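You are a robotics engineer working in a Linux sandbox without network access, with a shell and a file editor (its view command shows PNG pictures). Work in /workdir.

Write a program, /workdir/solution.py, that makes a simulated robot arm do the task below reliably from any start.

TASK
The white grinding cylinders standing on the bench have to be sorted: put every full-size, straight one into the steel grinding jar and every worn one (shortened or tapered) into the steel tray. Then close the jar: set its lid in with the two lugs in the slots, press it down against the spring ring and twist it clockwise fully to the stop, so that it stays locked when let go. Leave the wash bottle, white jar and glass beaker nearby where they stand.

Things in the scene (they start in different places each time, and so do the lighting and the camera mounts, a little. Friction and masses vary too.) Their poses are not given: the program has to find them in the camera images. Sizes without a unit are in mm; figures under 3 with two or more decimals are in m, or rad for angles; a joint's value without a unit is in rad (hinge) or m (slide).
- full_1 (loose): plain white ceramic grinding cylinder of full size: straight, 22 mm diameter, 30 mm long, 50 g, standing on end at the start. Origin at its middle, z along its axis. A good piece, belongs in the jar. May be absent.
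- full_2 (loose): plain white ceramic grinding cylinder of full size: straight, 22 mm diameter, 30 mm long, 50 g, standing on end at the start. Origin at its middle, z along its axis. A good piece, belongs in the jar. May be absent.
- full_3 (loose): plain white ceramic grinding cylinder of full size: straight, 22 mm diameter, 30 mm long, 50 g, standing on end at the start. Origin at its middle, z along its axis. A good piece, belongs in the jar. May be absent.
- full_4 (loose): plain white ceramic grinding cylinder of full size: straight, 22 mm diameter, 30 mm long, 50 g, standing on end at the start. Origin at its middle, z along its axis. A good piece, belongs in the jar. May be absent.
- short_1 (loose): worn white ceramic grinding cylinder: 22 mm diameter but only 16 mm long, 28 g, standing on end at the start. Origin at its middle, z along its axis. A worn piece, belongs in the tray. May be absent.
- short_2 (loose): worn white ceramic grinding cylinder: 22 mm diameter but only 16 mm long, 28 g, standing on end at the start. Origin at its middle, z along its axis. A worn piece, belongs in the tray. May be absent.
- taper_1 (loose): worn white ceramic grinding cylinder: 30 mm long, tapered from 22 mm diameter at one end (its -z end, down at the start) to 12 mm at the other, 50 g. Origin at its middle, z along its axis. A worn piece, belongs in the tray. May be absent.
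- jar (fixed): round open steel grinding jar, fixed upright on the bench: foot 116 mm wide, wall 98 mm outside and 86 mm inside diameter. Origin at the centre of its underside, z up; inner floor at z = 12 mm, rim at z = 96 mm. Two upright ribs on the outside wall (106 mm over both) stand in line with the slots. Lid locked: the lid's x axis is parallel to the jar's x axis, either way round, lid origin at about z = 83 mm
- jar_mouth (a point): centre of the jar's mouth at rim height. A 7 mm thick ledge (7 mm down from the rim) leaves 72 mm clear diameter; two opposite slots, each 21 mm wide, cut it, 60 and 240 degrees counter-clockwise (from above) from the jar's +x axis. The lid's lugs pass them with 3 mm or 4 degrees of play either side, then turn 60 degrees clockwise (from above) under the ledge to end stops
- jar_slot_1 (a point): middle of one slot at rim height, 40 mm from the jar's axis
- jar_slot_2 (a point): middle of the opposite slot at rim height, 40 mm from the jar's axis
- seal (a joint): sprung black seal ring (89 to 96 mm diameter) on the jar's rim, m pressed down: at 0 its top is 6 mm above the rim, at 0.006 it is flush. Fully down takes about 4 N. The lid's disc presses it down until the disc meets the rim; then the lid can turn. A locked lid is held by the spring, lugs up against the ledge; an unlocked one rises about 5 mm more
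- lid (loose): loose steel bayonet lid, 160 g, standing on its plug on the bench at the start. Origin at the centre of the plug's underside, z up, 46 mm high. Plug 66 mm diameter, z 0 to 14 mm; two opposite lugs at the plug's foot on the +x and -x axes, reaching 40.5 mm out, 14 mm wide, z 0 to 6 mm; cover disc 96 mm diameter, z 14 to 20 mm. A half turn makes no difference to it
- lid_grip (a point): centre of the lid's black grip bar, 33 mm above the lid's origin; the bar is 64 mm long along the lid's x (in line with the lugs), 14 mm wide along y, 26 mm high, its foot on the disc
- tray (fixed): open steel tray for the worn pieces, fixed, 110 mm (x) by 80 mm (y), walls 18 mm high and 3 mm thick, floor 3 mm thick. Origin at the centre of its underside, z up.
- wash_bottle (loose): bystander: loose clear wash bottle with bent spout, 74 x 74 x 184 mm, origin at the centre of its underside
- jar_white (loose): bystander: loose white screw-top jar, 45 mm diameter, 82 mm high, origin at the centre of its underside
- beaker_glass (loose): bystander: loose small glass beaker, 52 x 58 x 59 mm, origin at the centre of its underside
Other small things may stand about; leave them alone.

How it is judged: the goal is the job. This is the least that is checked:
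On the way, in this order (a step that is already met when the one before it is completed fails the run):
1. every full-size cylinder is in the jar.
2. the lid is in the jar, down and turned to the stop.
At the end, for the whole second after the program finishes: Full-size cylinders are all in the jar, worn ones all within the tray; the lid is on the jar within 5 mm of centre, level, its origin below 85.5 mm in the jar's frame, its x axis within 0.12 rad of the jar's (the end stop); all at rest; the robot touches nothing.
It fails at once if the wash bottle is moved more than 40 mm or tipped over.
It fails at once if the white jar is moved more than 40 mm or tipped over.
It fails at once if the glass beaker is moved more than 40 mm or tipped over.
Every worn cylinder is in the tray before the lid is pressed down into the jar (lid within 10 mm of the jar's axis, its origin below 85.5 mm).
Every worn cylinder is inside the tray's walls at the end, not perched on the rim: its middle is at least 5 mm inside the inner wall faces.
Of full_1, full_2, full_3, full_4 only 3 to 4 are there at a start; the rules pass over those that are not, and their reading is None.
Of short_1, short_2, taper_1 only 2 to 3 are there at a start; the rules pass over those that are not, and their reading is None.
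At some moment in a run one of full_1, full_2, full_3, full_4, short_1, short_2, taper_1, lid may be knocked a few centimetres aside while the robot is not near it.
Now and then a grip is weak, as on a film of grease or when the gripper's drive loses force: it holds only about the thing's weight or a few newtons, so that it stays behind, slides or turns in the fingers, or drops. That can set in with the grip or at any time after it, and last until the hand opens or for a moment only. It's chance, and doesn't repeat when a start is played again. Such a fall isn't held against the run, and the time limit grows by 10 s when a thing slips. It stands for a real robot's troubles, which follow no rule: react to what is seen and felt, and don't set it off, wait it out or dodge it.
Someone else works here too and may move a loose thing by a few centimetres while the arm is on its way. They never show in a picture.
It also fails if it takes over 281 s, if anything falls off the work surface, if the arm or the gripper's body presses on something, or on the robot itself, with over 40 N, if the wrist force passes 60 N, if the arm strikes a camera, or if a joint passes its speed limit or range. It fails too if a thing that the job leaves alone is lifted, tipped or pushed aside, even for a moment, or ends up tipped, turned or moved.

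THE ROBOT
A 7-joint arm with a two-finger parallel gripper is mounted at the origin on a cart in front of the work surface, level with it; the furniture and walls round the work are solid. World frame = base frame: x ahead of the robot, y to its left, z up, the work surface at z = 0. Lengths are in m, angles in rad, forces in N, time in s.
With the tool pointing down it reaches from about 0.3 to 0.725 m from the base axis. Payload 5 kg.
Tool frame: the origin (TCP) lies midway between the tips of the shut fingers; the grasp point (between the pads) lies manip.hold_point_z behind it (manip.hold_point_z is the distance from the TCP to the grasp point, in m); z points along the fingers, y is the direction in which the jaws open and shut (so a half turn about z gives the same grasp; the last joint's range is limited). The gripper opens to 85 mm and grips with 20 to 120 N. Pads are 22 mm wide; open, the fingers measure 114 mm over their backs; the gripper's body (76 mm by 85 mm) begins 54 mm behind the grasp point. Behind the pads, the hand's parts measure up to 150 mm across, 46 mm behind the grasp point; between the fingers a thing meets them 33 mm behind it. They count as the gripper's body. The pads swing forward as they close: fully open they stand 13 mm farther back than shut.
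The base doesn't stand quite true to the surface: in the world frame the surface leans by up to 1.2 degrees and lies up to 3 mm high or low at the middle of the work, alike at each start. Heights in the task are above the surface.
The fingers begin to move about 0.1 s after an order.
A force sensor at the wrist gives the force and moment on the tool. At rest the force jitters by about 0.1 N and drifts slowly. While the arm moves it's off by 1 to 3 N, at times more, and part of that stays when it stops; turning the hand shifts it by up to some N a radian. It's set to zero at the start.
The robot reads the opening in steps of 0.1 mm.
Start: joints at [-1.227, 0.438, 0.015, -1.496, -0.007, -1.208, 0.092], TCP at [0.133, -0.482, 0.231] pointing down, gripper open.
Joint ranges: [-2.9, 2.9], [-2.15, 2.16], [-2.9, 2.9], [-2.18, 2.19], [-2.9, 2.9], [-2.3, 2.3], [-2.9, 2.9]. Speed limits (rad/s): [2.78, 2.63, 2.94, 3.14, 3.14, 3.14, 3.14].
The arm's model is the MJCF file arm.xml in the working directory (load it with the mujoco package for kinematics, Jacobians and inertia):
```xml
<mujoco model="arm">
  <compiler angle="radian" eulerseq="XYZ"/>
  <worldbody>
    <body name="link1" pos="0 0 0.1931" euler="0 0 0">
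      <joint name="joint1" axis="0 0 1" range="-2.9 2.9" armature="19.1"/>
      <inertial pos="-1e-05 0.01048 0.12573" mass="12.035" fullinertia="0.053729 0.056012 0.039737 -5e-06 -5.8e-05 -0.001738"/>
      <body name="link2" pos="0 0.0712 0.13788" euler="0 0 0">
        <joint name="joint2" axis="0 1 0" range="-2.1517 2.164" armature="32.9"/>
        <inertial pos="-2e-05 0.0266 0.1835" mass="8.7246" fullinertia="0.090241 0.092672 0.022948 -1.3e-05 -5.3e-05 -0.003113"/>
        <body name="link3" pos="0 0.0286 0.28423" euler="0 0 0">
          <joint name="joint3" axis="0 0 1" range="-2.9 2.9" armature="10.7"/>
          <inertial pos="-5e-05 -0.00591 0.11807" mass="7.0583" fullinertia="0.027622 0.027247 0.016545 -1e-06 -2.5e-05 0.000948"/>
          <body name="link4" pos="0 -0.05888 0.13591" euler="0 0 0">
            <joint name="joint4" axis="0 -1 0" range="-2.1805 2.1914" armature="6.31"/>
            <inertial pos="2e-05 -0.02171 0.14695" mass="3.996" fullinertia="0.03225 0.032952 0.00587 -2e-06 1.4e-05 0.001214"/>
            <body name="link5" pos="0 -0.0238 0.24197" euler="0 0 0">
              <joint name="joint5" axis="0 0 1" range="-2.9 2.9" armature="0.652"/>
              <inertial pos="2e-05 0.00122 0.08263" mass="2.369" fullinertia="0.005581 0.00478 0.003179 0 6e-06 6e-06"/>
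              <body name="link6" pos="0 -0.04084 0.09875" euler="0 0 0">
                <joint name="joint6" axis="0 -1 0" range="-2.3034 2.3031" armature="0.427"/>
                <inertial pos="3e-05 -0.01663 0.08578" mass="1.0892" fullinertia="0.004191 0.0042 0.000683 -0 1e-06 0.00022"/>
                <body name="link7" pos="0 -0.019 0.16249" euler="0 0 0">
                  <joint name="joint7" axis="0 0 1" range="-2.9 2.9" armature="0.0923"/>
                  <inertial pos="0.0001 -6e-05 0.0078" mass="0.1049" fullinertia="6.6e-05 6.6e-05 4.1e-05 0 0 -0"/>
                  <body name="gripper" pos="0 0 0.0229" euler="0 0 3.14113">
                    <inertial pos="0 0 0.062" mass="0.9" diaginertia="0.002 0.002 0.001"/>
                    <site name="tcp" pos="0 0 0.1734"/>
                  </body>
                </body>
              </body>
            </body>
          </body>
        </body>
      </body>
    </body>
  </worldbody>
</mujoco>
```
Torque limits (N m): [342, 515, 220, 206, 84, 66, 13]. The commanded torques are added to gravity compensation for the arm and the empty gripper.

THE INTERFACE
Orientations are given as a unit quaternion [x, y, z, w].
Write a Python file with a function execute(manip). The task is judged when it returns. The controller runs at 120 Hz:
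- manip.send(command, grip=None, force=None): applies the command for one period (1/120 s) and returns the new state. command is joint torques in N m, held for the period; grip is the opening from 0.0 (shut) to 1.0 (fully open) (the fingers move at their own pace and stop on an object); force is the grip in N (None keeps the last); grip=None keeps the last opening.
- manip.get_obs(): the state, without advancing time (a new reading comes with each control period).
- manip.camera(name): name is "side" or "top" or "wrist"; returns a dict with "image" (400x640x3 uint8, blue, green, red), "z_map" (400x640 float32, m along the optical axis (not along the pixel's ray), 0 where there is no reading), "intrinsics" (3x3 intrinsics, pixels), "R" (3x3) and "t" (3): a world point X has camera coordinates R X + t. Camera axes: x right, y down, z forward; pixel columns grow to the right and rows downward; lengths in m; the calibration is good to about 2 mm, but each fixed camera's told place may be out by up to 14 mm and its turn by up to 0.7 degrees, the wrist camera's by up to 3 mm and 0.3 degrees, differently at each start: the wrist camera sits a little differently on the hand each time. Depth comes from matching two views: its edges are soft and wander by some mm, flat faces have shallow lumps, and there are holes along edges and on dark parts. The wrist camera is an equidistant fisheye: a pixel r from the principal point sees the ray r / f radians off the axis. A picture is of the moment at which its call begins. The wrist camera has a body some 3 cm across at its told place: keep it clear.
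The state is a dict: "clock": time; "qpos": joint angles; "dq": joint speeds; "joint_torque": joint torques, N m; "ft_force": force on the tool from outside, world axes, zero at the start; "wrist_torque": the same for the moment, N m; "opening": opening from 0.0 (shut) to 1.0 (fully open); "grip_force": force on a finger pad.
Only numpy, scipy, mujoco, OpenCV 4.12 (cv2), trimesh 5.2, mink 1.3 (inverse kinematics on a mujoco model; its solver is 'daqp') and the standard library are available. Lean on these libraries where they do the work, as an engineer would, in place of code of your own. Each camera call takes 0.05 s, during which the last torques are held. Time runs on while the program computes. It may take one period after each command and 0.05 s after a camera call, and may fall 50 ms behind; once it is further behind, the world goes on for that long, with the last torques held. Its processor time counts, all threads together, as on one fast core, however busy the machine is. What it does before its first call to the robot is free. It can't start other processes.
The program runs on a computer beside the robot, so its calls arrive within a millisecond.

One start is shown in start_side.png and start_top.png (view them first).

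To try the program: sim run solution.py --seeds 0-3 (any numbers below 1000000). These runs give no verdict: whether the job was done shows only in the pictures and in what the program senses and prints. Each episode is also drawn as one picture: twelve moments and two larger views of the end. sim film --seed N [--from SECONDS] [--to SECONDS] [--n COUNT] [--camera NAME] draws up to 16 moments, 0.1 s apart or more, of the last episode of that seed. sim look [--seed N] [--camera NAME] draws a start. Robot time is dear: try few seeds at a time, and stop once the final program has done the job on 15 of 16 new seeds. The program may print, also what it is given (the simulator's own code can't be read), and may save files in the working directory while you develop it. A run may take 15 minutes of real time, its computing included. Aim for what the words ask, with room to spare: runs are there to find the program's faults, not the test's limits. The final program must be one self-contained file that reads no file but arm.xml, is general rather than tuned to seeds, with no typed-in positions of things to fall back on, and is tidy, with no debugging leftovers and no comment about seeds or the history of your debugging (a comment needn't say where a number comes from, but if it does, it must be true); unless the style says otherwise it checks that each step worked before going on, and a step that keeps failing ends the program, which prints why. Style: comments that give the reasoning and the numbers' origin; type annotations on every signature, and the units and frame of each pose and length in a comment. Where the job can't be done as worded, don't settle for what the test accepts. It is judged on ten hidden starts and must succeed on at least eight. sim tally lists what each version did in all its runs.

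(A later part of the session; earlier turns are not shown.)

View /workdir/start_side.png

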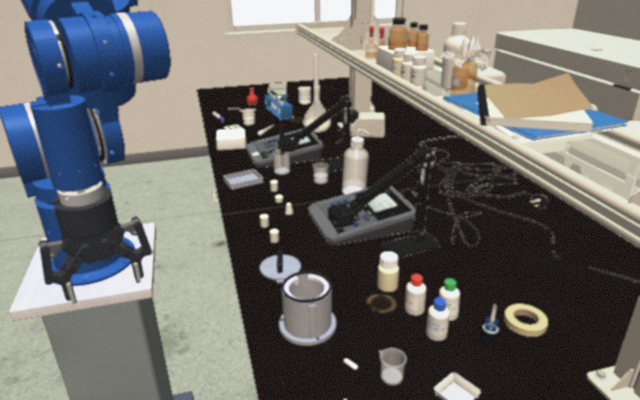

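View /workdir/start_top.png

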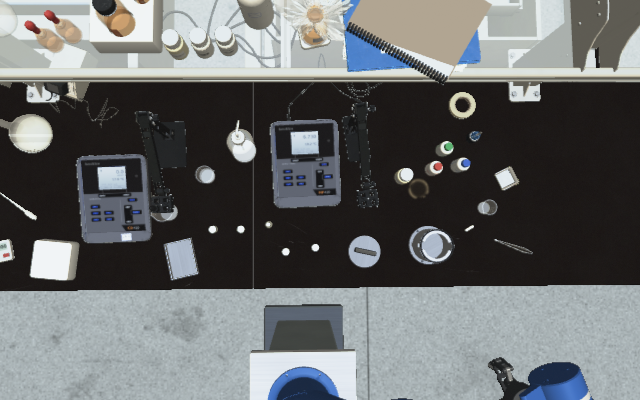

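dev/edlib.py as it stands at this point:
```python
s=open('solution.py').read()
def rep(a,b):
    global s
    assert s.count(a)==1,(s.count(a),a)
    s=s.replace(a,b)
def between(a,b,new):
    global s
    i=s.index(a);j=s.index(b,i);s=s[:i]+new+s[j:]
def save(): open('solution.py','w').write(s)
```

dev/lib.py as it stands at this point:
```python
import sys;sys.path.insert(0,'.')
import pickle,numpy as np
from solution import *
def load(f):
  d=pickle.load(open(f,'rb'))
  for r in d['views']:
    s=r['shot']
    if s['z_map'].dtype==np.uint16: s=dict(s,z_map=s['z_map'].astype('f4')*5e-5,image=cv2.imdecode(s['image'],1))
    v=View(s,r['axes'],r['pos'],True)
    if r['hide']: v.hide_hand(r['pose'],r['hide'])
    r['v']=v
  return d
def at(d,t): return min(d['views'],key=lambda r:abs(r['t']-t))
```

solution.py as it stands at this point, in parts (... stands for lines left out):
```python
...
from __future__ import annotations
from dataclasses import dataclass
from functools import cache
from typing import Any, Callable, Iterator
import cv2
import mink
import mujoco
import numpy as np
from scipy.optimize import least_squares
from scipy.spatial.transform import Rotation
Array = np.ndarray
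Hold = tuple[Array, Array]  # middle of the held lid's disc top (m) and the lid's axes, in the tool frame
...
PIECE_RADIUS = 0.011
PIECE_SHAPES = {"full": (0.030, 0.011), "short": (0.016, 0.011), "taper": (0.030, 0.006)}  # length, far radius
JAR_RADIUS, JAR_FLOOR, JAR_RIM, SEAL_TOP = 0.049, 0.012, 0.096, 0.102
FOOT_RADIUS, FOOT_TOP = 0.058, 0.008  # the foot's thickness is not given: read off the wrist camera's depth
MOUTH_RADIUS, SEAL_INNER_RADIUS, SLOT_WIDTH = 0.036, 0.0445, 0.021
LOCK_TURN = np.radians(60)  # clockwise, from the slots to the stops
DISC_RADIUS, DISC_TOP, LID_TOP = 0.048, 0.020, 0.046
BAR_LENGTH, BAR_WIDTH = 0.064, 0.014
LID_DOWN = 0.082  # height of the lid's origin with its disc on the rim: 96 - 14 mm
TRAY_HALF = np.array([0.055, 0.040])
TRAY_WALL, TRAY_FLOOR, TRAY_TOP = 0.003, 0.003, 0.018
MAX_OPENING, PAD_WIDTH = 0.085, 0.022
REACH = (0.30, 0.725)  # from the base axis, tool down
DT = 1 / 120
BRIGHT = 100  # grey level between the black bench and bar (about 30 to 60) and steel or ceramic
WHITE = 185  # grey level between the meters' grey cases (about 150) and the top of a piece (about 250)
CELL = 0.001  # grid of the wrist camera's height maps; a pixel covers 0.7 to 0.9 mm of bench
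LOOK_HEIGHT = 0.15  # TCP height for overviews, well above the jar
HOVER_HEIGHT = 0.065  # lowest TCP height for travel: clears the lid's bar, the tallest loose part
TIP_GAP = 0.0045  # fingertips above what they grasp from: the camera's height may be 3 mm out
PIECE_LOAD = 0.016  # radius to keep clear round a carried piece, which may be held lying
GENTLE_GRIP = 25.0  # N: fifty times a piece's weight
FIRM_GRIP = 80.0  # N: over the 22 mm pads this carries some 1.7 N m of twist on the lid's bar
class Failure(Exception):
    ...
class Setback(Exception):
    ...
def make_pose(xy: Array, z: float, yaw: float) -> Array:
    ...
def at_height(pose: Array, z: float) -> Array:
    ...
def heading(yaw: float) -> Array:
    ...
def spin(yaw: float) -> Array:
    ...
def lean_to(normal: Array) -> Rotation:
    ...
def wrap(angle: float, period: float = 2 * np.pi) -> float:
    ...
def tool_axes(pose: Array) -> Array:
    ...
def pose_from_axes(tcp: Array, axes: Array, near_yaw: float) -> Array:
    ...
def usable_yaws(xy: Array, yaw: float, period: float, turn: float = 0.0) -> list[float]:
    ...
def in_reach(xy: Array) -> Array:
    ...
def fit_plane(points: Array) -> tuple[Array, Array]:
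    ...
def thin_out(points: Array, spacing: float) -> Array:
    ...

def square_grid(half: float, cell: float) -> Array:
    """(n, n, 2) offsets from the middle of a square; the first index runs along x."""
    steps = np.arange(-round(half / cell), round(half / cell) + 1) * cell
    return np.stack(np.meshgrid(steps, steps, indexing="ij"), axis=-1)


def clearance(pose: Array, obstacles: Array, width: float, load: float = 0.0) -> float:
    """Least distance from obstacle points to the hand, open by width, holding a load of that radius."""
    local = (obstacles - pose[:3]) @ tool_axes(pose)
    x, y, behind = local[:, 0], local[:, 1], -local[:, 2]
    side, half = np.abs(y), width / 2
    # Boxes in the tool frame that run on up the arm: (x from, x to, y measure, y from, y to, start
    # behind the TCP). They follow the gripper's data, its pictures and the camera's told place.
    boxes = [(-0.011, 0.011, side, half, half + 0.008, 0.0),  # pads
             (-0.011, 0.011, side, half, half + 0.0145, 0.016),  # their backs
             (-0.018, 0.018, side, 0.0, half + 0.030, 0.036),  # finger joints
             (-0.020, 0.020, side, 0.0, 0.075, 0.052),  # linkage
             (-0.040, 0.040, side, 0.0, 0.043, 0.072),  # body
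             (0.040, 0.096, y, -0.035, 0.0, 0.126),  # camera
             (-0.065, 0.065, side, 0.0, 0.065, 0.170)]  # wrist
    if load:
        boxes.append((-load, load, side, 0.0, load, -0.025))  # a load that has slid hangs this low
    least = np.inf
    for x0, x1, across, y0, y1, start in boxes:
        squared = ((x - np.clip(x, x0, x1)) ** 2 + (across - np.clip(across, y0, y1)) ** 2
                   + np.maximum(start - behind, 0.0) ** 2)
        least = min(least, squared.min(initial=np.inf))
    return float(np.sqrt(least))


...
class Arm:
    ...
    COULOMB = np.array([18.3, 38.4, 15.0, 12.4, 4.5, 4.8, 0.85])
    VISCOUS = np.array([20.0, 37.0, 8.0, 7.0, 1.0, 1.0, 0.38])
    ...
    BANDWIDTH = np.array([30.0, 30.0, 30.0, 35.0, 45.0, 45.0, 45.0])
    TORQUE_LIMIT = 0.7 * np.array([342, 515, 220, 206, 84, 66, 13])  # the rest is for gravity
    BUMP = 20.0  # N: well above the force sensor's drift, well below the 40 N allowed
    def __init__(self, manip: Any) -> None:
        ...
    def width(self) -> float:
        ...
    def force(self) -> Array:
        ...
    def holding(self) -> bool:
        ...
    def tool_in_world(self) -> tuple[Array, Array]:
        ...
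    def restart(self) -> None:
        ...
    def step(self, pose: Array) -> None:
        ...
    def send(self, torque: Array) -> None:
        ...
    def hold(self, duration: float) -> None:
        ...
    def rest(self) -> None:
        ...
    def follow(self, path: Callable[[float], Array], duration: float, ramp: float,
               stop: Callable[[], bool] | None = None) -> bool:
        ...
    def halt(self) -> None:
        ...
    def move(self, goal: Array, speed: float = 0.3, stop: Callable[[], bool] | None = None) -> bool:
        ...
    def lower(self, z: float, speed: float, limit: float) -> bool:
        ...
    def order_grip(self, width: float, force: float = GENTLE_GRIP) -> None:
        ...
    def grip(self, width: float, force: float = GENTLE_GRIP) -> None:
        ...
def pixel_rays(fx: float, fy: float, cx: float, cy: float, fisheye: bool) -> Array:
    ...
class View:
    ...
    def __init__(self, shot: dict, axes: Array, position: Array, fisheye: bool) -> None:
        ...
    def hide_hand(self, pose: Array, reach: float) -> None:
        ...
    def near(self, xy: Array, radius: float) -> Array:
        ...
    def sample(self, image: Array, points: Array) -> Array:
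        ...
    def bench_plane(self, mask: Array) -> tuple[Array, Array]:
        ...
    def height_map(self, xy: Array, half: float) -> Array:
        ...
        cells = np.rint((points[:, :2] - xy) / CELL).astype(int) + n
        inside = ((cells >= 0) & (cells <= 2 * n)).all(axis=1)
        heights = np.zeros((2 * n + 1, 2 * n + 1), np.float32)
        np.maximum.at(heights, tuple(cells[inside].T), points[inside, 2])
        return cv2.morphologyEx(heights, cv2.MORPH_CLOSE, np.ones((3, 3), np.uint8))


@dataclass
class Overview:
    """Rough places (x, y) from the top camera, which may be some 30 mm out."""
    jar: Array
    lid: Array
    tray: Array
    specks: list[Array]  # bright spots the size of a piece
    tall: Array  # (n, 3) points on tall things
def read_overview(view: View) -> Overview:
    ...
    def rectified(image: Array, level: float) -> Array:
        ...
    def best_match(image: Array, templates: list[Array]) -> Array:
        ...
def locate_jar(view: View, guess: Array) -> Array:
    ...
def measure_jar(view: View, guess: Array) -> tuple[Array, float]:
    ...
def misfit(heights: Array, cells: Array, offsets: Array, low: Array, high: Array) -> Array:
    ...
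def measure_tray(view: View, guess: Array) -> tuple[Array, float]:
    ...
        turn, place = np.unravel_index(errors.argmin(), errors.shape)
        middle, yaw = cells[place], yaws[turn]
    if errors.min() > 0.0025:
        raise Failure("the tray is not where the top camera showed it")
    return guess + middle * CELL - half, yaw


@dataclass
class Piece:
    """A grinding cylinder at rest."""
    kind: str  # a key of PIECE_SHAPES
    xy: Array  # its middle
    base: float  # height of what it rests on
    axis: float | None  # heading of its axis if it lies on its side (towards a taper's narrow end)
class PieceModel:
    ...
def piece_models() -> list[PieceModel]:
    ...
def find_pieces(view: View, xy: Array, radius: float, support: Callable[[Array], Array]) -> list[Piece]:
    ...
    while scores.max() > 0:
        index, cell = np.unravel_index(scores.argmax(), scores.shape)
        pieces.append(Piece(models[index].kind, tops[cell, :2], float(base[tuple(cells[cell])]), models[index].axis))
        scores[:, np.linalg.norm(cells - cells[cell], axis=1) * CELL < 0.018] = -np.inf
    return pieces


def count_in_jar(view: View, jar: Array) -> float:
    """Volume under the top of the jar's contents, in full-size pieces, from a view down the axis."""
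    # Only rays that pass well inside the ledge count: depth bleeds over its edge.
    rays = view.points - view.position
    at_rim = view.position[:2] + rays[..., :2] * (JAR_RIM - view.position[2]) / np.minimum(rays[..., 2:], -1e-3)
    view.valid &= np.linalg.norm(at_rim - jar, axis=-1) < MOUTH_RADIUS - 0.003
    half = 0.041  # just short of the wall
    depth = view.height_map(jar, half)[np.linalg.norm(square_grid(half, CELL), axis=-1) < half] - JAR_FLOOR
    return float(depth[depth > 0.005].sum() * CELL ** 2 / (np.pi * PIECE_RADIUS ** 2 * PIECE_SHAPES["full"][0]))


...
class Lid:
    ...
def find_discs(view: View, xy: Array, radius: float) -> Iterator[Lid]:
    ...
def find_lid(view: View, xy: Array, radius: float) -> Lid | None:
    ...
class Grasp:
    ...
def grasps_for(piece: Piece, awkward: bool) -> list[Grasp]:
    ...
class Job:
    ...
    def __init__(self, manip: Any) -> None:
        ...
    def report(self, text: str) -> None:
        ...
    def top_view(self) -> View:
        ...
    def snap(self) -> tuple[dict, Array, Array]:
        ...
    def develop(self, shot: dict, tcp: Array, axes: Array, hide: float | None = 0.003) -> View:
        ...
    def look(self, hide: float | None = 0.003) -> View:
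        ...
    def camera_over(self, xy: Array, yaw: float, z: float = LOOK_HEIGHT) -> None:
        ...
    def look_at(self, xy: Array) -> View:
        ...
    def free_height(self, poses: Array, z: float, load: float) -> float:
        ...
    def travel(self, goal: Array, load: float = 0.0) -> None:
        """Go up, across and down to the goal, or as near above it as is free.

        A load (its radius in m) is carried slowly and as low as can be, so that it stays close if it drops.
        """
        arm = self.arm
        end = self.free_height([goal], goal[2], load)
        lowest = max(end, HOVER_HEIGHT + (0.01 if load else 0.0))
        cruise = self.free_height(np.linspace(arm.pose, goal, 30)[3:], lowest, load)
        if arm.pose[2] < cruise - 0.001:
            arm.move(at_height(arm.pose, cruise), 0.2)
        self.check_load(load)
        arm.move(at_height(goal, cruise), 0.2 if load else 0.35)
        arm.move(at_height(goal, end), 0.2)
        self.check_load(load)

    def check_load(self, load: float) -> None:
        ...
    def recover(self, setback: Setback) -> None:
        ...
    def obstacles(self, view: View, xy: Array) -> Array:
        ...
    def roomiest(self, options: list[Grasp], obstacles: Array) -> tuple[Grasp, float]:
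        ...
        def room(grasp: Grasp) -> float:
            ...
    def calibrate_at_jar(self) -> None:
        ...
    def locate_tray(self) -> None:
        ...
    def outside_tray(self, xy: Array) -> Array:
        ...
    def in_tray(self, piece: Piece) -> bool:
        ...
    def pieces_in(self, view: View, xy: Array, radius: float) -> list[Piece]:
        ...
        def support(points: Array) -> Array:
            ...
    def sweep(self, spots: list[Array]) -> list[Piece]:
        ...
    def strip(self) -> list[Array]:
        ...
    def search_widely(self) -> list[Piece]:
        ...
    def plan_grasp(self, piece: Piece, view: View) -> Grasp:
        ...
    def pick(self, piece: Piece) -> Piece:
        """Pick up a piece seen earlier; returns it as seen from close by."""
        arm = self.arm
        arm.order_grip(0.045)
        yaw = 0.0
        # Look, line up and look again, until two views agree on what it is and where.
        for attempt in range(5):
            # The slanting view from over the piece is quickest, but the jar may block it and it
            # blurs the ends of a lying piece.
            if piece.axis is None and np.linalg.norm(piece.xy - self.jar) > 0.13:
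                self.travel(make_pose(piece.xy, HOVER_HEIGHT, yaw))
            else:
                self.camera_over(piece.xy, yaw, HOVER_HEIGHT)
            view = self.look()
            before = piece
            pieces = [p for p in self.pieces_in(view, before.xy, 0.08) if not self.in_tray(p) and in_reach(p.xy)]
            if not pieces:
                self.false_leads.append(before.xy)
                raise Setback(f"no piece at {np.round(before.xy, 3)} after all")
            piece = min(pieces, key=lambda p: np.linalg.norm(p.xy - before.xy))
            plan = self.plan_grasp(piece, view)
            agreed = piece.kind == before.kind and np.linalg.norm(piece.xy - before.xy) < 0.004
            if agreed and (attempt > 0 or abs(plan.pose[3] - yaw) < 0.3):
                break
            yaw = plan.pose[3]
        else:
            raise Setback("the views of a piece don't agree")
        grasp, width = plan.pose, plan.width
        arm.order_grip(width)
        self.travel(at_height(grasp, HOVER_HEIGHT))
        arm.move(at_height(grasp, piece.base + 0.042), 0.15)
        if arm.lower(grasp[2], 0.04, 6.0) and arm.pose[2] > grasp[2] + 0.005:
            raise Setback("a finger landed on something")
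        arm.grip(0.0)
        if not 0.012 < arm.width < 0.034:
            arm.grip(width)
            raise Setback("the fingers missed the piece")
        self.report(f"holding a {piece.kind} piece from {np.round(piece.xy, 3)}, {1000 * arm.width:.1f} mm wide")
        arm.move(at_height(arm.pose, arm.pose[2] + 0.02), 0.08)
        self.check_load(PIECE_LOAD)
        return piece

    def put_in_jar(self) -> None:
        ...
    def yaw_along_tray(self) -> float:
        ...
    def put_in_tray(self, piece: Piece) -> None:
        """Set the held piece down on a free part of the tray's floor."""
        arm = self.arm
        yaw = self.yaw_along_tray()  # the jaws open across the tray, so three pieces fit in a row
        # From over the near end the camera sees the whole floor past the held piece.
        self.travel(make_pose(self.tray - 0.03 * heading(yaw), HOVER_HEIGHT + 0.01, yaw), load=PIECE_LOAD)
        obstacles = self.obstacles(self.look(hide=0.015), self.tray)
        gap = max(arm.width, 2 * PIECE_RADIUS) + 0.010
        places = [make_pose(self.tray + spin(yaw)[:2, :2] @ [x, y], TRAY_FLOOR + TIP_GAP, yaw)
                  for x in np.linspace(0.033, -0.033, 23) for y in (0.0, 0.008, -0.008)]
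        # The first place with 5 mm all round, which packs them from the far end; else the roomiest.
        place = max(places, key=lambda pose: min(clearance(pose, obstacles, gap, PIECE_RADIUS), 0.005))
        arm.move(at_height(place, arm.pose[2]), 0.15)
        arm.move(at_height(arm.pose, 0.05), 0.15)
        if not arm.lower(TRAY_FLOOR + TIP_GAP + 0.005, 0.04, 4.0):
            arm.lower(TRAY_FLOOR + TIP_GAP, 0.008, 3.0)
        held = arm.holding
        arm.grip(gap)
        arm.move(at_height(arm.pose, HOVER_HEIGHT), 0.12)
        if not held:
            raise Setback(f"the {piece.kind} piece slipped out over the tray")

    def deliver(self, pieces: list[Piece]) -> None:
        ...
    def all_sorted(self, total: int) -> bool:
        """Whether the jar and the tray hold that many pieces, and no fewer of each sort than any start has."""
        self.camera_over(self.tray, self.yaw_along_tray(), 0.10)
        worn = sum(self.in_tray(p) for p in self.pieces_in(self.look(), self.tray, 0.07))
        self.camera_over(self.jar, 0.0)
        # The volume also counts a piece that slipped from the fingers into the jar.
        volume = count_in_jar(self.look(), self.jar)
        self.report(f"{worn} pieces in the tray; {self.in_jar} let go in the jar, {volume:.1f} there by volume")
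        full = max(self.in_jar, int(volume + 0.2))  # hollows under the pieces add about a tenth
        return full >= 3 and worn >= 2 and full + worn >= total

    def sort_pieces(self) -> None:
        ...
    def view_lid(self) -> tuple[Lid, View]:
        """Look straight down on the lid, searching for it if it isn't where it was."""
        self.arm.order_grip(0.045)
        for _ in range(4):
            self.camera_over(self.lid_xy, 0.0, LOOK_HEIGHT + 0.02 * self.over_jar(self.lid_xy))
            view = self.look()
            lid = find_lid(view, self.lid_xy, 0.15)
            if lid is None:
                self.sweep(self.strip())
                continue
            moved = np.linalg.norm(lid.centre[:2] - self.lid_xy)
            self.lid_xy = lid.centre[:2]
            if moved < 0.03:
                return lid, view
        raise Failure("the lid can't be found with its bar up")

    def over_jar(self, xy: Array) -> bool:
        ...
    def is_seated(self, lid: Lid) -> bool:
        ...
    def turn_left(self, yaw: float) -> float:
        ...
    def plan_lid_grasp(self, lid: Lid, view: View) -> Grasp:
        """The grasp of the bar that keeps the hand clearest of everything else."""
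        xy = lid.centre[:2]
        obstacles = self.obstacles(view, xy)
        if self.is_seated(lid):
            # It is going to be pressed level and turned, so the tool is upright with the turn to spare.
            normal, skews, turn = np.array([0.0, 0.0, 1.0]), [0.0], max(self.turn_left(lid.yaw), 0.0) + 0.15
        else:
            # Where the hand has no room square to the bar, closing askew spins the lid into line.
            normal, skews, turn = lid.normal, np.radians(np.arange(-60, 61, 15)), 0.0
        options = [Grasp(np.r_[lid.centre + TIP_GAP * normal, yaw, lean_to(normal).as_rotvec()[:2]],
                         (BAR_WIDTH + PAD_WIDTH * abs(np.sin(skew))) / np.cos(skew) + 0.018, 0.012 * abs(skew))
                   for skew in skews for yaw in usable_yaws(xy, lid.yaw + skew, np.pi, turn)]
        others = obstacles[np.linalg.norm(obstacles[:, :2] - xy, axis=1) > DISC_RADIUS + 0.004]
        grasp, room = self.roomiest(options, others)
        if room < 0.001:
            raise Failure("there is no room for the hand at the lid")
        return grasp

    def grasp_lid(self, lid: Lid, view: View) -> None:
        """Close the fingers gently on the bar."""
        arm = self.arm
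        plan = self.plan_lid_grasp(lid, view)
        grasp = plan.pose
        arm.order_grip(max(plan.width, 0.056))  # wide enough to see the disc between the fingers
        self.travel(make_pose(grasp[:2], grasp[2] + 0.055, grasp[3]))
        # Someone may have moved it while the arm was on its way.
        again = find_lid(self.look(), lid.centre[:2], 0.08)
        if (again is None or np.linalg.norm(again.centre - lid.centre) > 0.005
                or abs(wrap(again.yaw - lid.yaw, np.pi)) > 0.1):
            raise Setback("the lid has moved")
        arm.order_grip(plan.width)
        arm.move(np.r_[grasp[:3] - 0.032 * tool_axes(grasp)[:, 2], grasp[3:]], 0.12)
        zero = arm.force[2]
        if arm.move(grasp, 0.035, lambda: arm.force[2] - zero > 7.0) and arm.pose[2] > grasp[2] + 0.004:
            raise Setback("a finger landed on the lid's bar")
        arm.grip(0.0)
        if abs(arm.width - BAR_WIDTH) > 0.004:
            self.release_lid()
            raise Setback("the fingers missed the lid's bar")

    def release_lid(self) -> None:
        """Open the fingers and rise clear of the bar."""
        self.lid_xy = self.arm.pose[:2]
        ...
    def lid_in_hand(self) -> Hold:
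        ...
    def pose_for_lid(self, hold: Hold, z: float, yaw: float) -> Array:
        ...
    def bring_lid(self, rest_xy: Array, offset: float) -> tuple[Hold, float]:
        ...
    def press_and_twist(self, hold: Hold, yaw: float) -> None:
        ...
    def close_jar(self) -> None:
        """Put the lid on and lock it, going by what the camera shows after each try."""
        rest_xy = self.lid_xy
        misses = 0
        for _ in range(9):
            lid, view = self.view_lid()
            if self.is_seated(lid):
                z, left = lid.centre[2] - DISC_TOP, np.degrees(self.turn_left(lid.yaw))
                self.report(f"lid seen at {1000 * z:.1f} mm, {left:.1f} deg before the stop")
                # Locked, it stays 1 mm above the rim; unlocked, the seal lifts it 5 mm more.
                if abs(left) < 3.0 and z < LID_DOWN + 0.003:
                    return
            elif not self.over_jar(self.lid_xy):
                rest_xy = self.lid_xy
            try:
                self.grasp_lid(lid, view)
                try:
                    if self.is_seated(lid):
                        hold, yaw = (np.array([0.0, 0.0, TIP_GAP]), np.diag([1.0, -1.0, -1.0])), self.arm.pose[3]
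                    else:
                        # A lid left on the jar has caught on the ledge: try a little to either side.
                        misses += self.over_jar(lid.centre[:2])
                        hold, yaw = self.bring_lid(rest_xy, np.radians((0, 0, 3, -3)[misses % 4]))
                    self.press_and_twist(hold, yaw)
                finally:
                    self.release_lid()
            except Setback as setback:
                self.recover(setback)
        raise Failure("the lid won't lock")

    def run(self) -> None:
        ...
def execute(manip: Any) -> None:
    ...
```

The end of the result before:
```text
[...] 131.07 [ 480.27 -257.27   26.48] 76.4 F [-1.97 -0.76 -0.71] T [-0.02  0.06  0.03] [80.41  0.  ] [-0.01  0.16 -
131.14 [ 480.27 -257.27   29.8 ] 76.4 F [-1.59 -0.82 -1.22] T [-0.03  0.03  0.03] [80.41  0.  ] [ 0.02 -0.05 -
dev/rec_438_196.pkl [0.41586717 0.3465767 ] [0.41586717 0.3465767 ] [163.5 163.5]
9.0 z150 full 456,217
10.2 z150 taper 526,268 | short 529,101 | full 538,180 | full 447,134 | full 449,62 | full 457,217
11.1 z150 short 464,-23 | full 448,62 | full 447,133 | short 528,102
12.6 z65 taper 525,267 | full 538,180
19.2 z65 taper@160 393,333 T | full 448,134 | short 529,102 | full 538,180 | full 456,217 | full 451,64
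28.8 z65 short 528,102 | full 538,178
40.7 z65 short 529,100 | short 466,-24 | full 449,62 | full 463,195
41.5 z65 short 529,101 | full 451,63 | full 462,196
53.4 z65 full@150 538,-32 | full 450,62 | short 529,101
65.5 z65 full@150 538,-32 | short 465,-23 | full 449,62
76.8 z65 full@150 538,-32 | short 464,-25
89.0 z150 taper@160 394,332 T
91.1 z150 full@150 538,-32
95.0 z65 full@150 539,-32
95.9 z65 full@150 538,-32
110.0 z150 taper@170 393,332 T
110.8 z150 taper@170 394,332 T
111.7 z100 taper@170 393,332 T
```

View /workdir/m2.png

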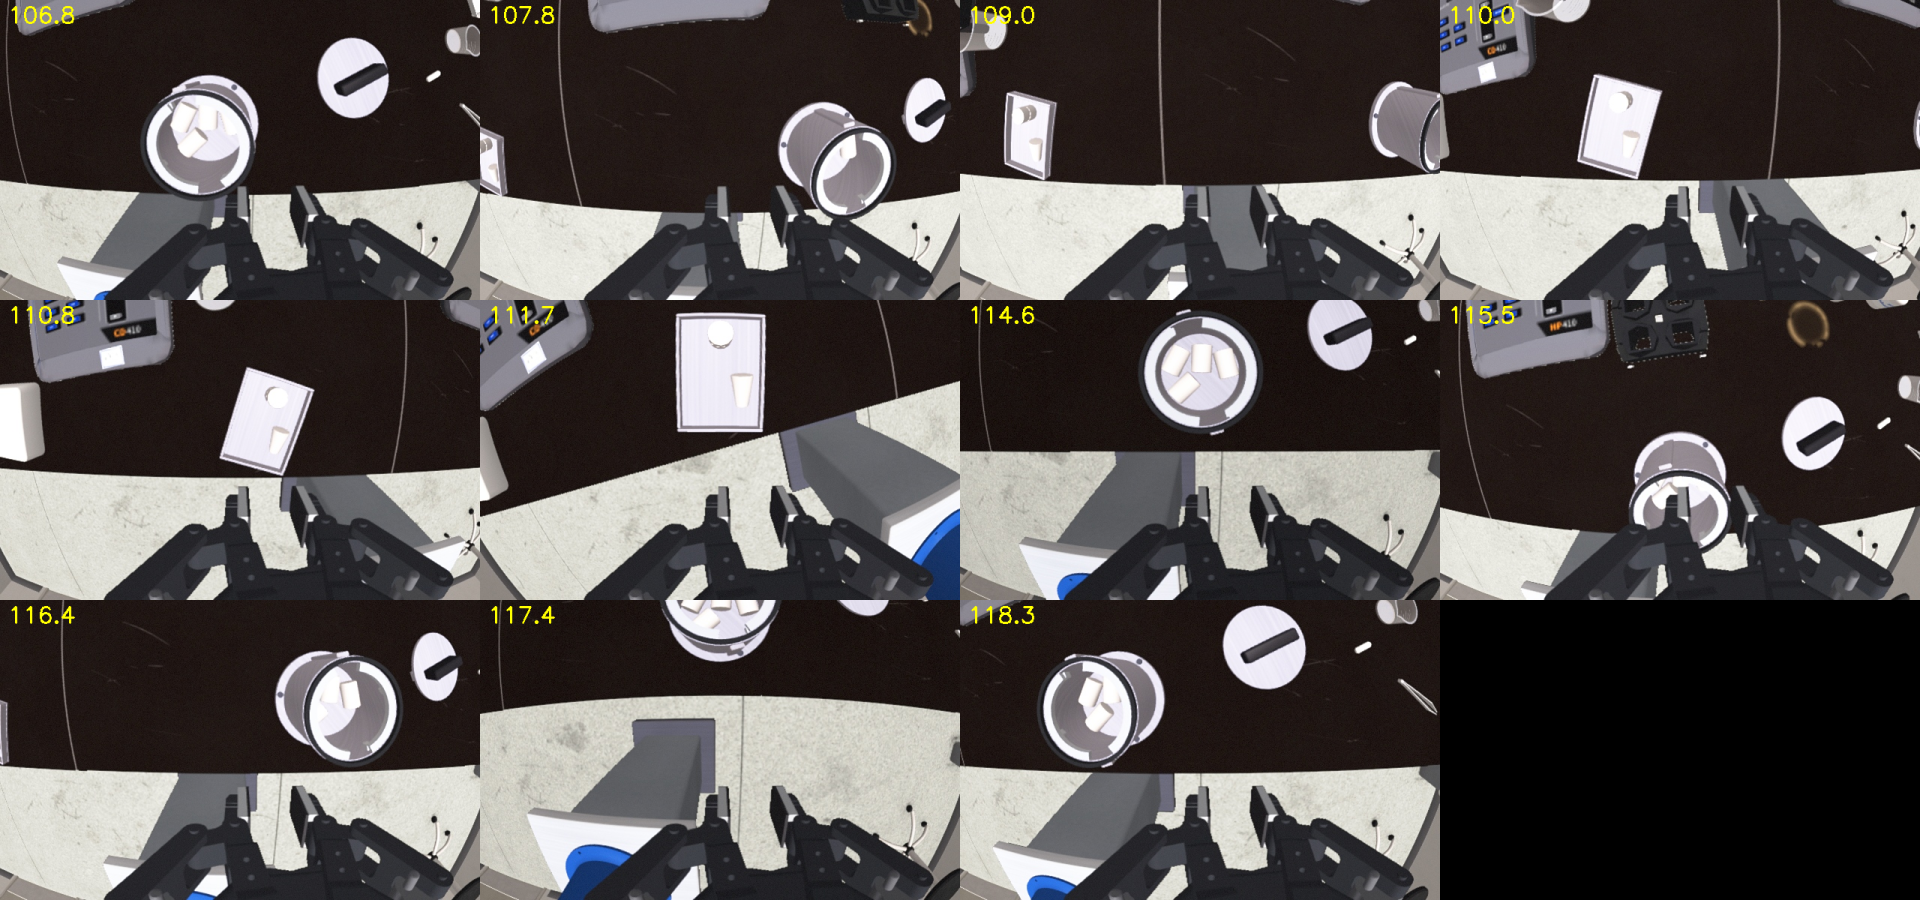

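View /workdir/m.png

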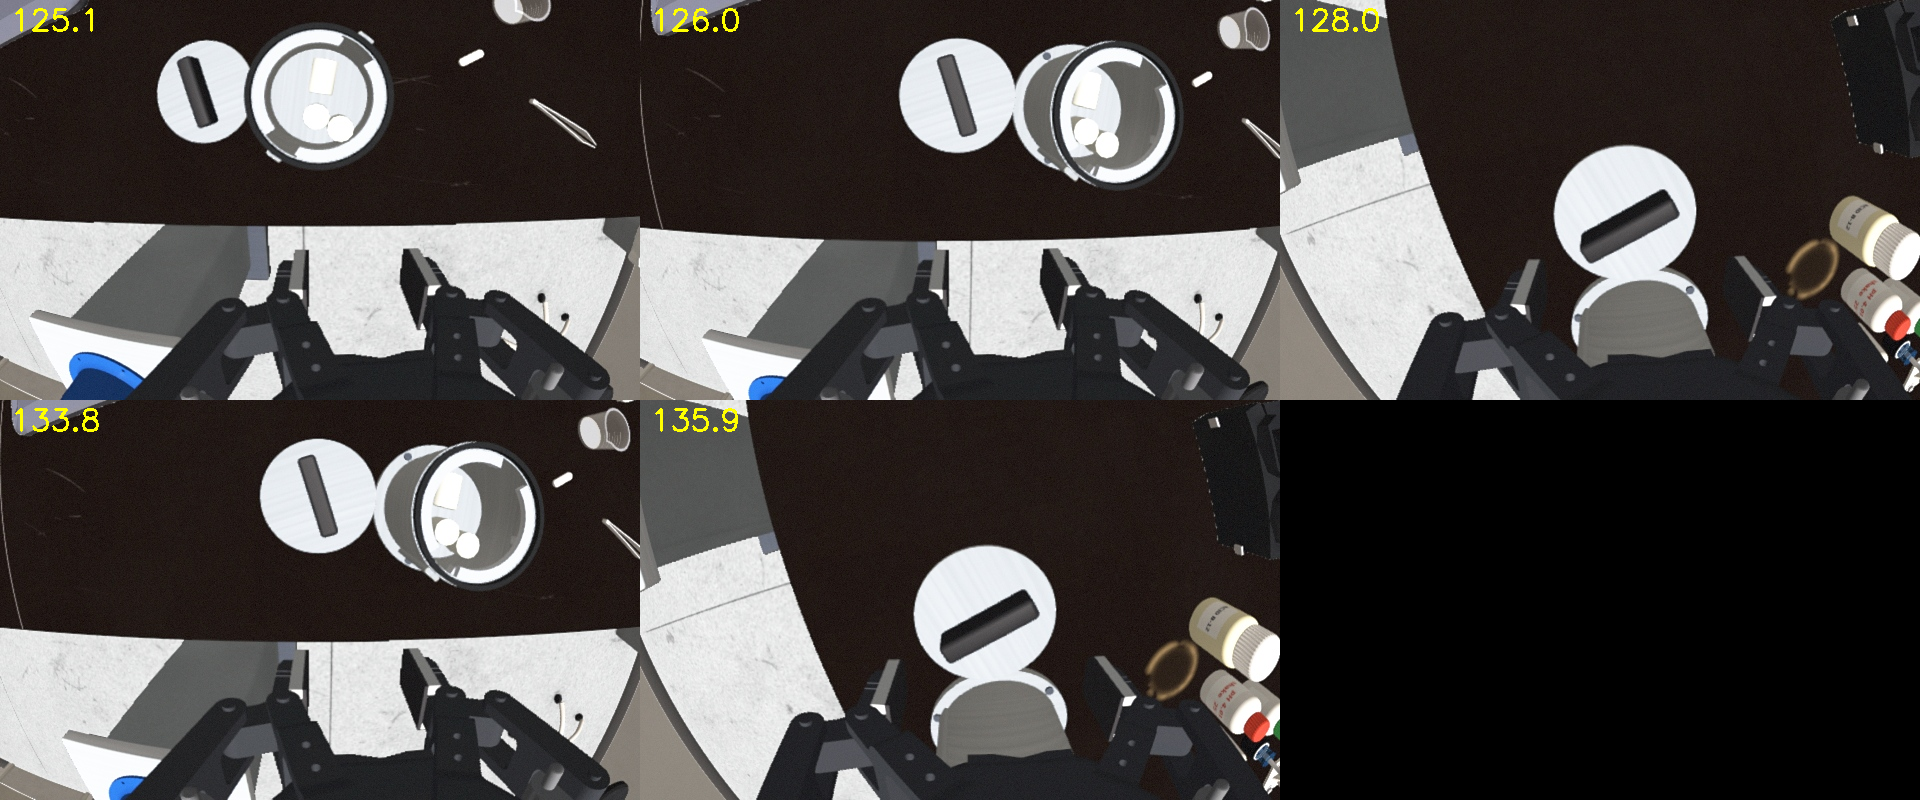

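```bash
cd /workdir; cat > dev/ed10.py <<'E'
from edlib import *
import edlib
rep('''def clearance(pose: Array, obstacles: Array, width: float, load: float = 0.0) -> float:
    """Least distance from obstacle points to the hand, open by width, holding a load of that radius."""''','''def gaps(pose: Array, obstacles: Array, width: float, load: float = 0.0) -> Array:
    """Distance from each obstacle point to the hand, open by width, holding a load of that radius."""''')
between('''    least = np.inf''','''

# ------''','''    squared = [(x - np.clip(x, x0, x1)) ** 2 + (across - np.clip(across, y0, y1)) ** 2
               + np.maximum(start - behind, 0.0) ** 2 for x0, x1, across, y0, y1, start in boxes]
    return np.sqrt(np.min(squared, axis=0))


def clearance(pose: Array, obstacles: Array, width: float, load: float = 0.0) -> float:
    """The least of the gaps."""
    return float(gaps(pose, obstacles, width, load).min(initial=np.inf))
''')
between('''        # The first place with 5 mm''','''        arm.move(at_height(place''','''        # The first place with nothing within 4 mm, which packs them from the far end; else the least crowded.
        solid = obstacles[obstacles[:, 2] > 0.014]  # lower points are mostly the blur round things
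        place = min(places, key=lambda pose: np.maximum(0.004 - gaps(pose, solid, gap, PIECE_RADIUS), 0.0).sum())
''')
rep("for y in (0.0, 0.008, -0.008)]","for y in (0.0, 0.005, -0.005, 0.010, -0.010)]")
rep('''        arm = self.arm
        end = self.free_height''','''        arm = self.arm
        line = np.linspace(arm.pose, goal, 30)
        if np.linalg.norm(line[:, :2], axis=1).min() < REACH[0] + 0.02:  # go round the arm's own base
            via = (arm.pose + goal) / 2
            via[:2] *= np.mean(REACH) / np.linalg.norm(via[:2])
            self.travel(via, load)
            line = np.linspace(arm.pose, goal, 30)
        end = self.free_height''')
rep("self.free_height(np.linspace(arm.pose, goal, 30)[3:], lowest, load)","self.free_height(line[3:], lowest, load)")
rep('''        if np.linalg.norm(line[:, :2], axis=1).min() < REACH[0] + 0.02:  # go round the arm's own base
''','''        radii = np.linalg.norm(line[:, :2], axis=1)
        if radii.min() < min(REACH[0] + 0.04, radii[0], radii[-1]) - 0.01:  # go round the arm's own base
''')
between('''        if self.is_seated(lid):
            # It is going''','''        others = obstacles''','''        if self.is_seated(lid):
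            # It is going to be pressed level and turned, so the tool is upright with the turn to spare.
            normal, turn, styles = np.array([0.0, 0.0, 1.0]), max(self.turn_left(lid.yaw), 0.0) + 0.15, [(0.0, 0.0)]
        else:
            # Where the hand has no room square to the bar, closing askew spins the lid into line
            # (past 45 degrees the pads jam on the bar's corners). Leaning away makes more room still.
            normal, turn = lid.normal, 0.0
            styles = [(skew, lean) for skew in np.radians(np.arange(-45, 46, 15)) for lean in (0.0, -0.3, 0.3)
                      if lean == 0.0 or abs(skew) > 0.7]
        options = [Grasp(np.r_[lid.centre + (TIP_GAP + PAD_WIDTH / 2 * abs(np.sin(lean))) * normal, yaw,
                               lean_to(normal).as_rotvec()[:2] + lean * heading(yaw + np.pi / 2)],
                         (BAR_WIDTH + PAD_WIDTH * abs(np.sin(skew))) / np.cos(skew) + 0.018,
                         0.008 * abs(skew) + 0.015 * abs(lean))
                   for skew, lean in styles for yaw in usable_yaws(xy, lid.yaw + skew, np.pi, turn)]
''')
rep('''            raise Setback("the fingers missed the lid's bar")
''','''            raise Setback("the fingers missed the lid's bar")
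        if -tool_axes(grasp)[:, 2] @ lid.normal < np.cos(0.2):
            self.release_lid()
            raise Setback("the lid was hard to reach, and has been turned for an upright grasp")
''')
rep('''        worn = sum(self.in_tray(p) for p in self.pieces_in(self.look(), self.tray, 0.07))
''','''        view = self.look()
        # Pieces that lean on each other fit no model but still have their volume, 6 to 8 cm^3 each.
        floor = self.outside_tray(self.tray + square_grid(0.07, CELL)) < -TRAY_WALL - 0.002
        worn = max(sum(self.in_tray(p) for p in self.pieces_in(view, self.tray, 0.07)),
                   round(volume_above(view.height_map(self.tray, 0.07)[floor], TRAY_FLOOR) / 7e-6))
''')
between('''    depth = view.height_map(jar''','''@dataclass
class Lid''','''    heights = view.height_map(jar, half)[np.linalg.norm(square_grid(half, CELL), axis=-1) < half]
    return volume_above(heights, JAR_FLOOR) / (np.pi * PIECE_RADIUS ** 2 * PIECE_SHAPES["full"][0])


''')
rep('''def count_in_jar''','''def volume_above(heights: Array, floor: float) -> float:
    """Volume (m^3) between a floor and those cells of a height map that stand clear of its noise."""
    return float((heights[heights > floor + 0.005] - floor).sum() * CELL ** 2)


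def count_in_jar''')
edlib.save()
E
python dev/ed10.py; awk 'length>120' solution.py; python - <<'E'
import sys,glob;sys.path.insert(0,'dev')
from lib import *
import types
np.set_printoptions(precision=3,suppress=True)
def job(d):
    j=Job.__new__(Job);j.jar=d['jar'];j.tray=d['tray'];j.tray_yaw=d['tray_yaw'];j.fixed=d['tall'];j.arm=types.SimpleNamespace(pose=np.zeros(6));j.slot_yaw=d['slot'];return j
d=load('dev/rec_472_363.pkl');r=at(d,126);l=find_lid(r['v'],r['pos'][:2],.15);j=job(d);print(l)
rm=j.roomiest
def f(o,ob): g=rm(o,ob);print('room %.1f'%(g[1]*1e3),end=' ');return g
j.roomiest=f
for y in range(0,180,15):
    l.yaw=np.radians(y);g=j.plan_lid_grasp(l,r['v']);print(y,np.degrees(g.pose[3:]),g.width)
for fn in glob.glob('dev/rec_4*'):
    if '442_198' in fn: continue
    d=load(fn);j=job(d);print(fn)
    for r in d['views']:
        v=r['v']
        if abs(r['pose'][2]-.1)<.002 and np.linalg.norm(r['pos'][:2]-j.tray)<.01:
            floor=j.outside_tray(j.tray+square_grid(.07,CELL))<-.005
            print('  count',[p.kind for p in j.pieces_in(v,j.tray,.07)],volume_above(v.height_map(j.tray,.07)[floor],TRAY_FLOOR)/7e-6)
        if r['hide']==.015:
            yaw=r['pose'][3];ob=j.obstacles(v,j.tray);solid=ob[ob[:,2]>.014]
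            xy=[(x,y) for x in np.linspace(0.033, -0.033, 23) for y in (0.0, 0.005, -0.005, 0.010, -0.010)]
            c=[np.maximum(0.004 - gaps(make_pose(j.tray + spin(yaw)[:2, :2] @ p, .0075, yaw), solid, .032, PIECE_RADIUS), 0.0).sum() for p in xy]
            print('  place',np.array(xy[np.argmin(c)]),round(min(c),3),[(p.kind,((p.xy-j.tray)@spin(yaw)[:2,:2])) for p in j.pieces_in(v,j.tray,.06)])
E
```

```text
Lid(centre=array([ 0.48 , -0.257,  0.02 ]), normal=array([0.001, 0.003, 1.   ]), yaw=np.float64(-2.8548585381976683))
room 16.7 0 [-45.    -12.325 -12.11 ] 0.059798989873223324
room 7.2 15 [60.    -0.171  0.044] 0.059798989873223324
room 15.6 30 [75.    -0.171  0.044] 0.059798989873223324
room 15.6 45 [75.    -0.171  0.044] 0.046867513459481286
room 15.6 60 [75.    -0.171  0.044] 0.03838874875922586
room 15.6 75 [75.    -0.171  0.044] 0.032
room 17.1 90 [-90.     -0.171   0.044] 0.032
room 17.1 105 [-90.     -0.171   0.044] 0.03838874875922586
room 17.1 120 [-90.     -0.171   0.044] 0.046867513459481286
room 17.1 135 [-90.     -0.171   0.044] 0.059798989873223324
room 11.4 150 [-75.     -0.171   0.044] 0.059798989873223324
room 24.9 165 [-60.    -15.057  -8.55 ] 0.059798989873223324
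dev/rec_438_196.pkl
  place [0.033 0.   ] 0.0 [('taper', array([-0.019, -0.02 ]))]
  place [-0.033  0.01 ] 0.032 [('taper', array([-0.019, -0.02 ])), ('short', array([0.032, 0.   ]))]
  count ['taper'] 3.1994116268054182
dev/rec_472_363.pkl
  place [0.033 0.   ] 0.0 []
  place [0.006 0.   ] 0.0 [('taper', array([0.032, 0.001]))]
  count ['taper', 'short'] 1.952452034207194
dev/rec_429_197.pkl
  place [0.033 0.   ] 0.0 []
  place [0.006 0.   ] 0.0 [('short', array([0.031, 0.   ]))]
  place [0.006 0.   ] 0.0 [('short', array([0.031, 0.   ])), ('taper', array([-0.025,  0.026]))]
  count ['short', 'taper', 'short'] 2.6431082785295854
dev/rec_472_374.pkl
  place [-0.003  0.   ] 0.0 [('short', array([0.022, 0.019]))]
  place [-0.033  0.01 ] 0.011 [('taper', array([-0.008,  0.   ])), ('short', array([0.023, 0.02 ]))]
  count ['taper', 'short', 'short'] 2.7577204621463483
dev/rec_463_374.pkl
  place [0.033 0.   ] 0.0 []
  place [0.003 0.   ] 0.0 [('short', array([ 0.029, -0.   ]))]
  place [-0.027  0.   ] 0.0 [('taper', array([-0.001, -0.   ])), ('short', array([ 0.028, -0.001]))]
  count ['taper', 'short', 'short'] 2.8069524497758334
dev/rec_453_192.pkl
  place [0.033 0.   ] 0.0 []
  place [0.003 0.   ] 0.0 [('short', array([0.029, 0.   ]))]
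  count ['short', 'short'] 1.7274152404362602
dev/rec_462_375.pkl
  place [ 0.03  -0.005] 0.0 [('short', array([-0.008, -0.018]))]
  place [-0.033  0.   ] 0.0 [('taper', array([ 0.04 , -0.024])), ('short', array([-0.008, -0.017]))]
  count ['taper', 'short', 'short'] 2.8680536031190837
```

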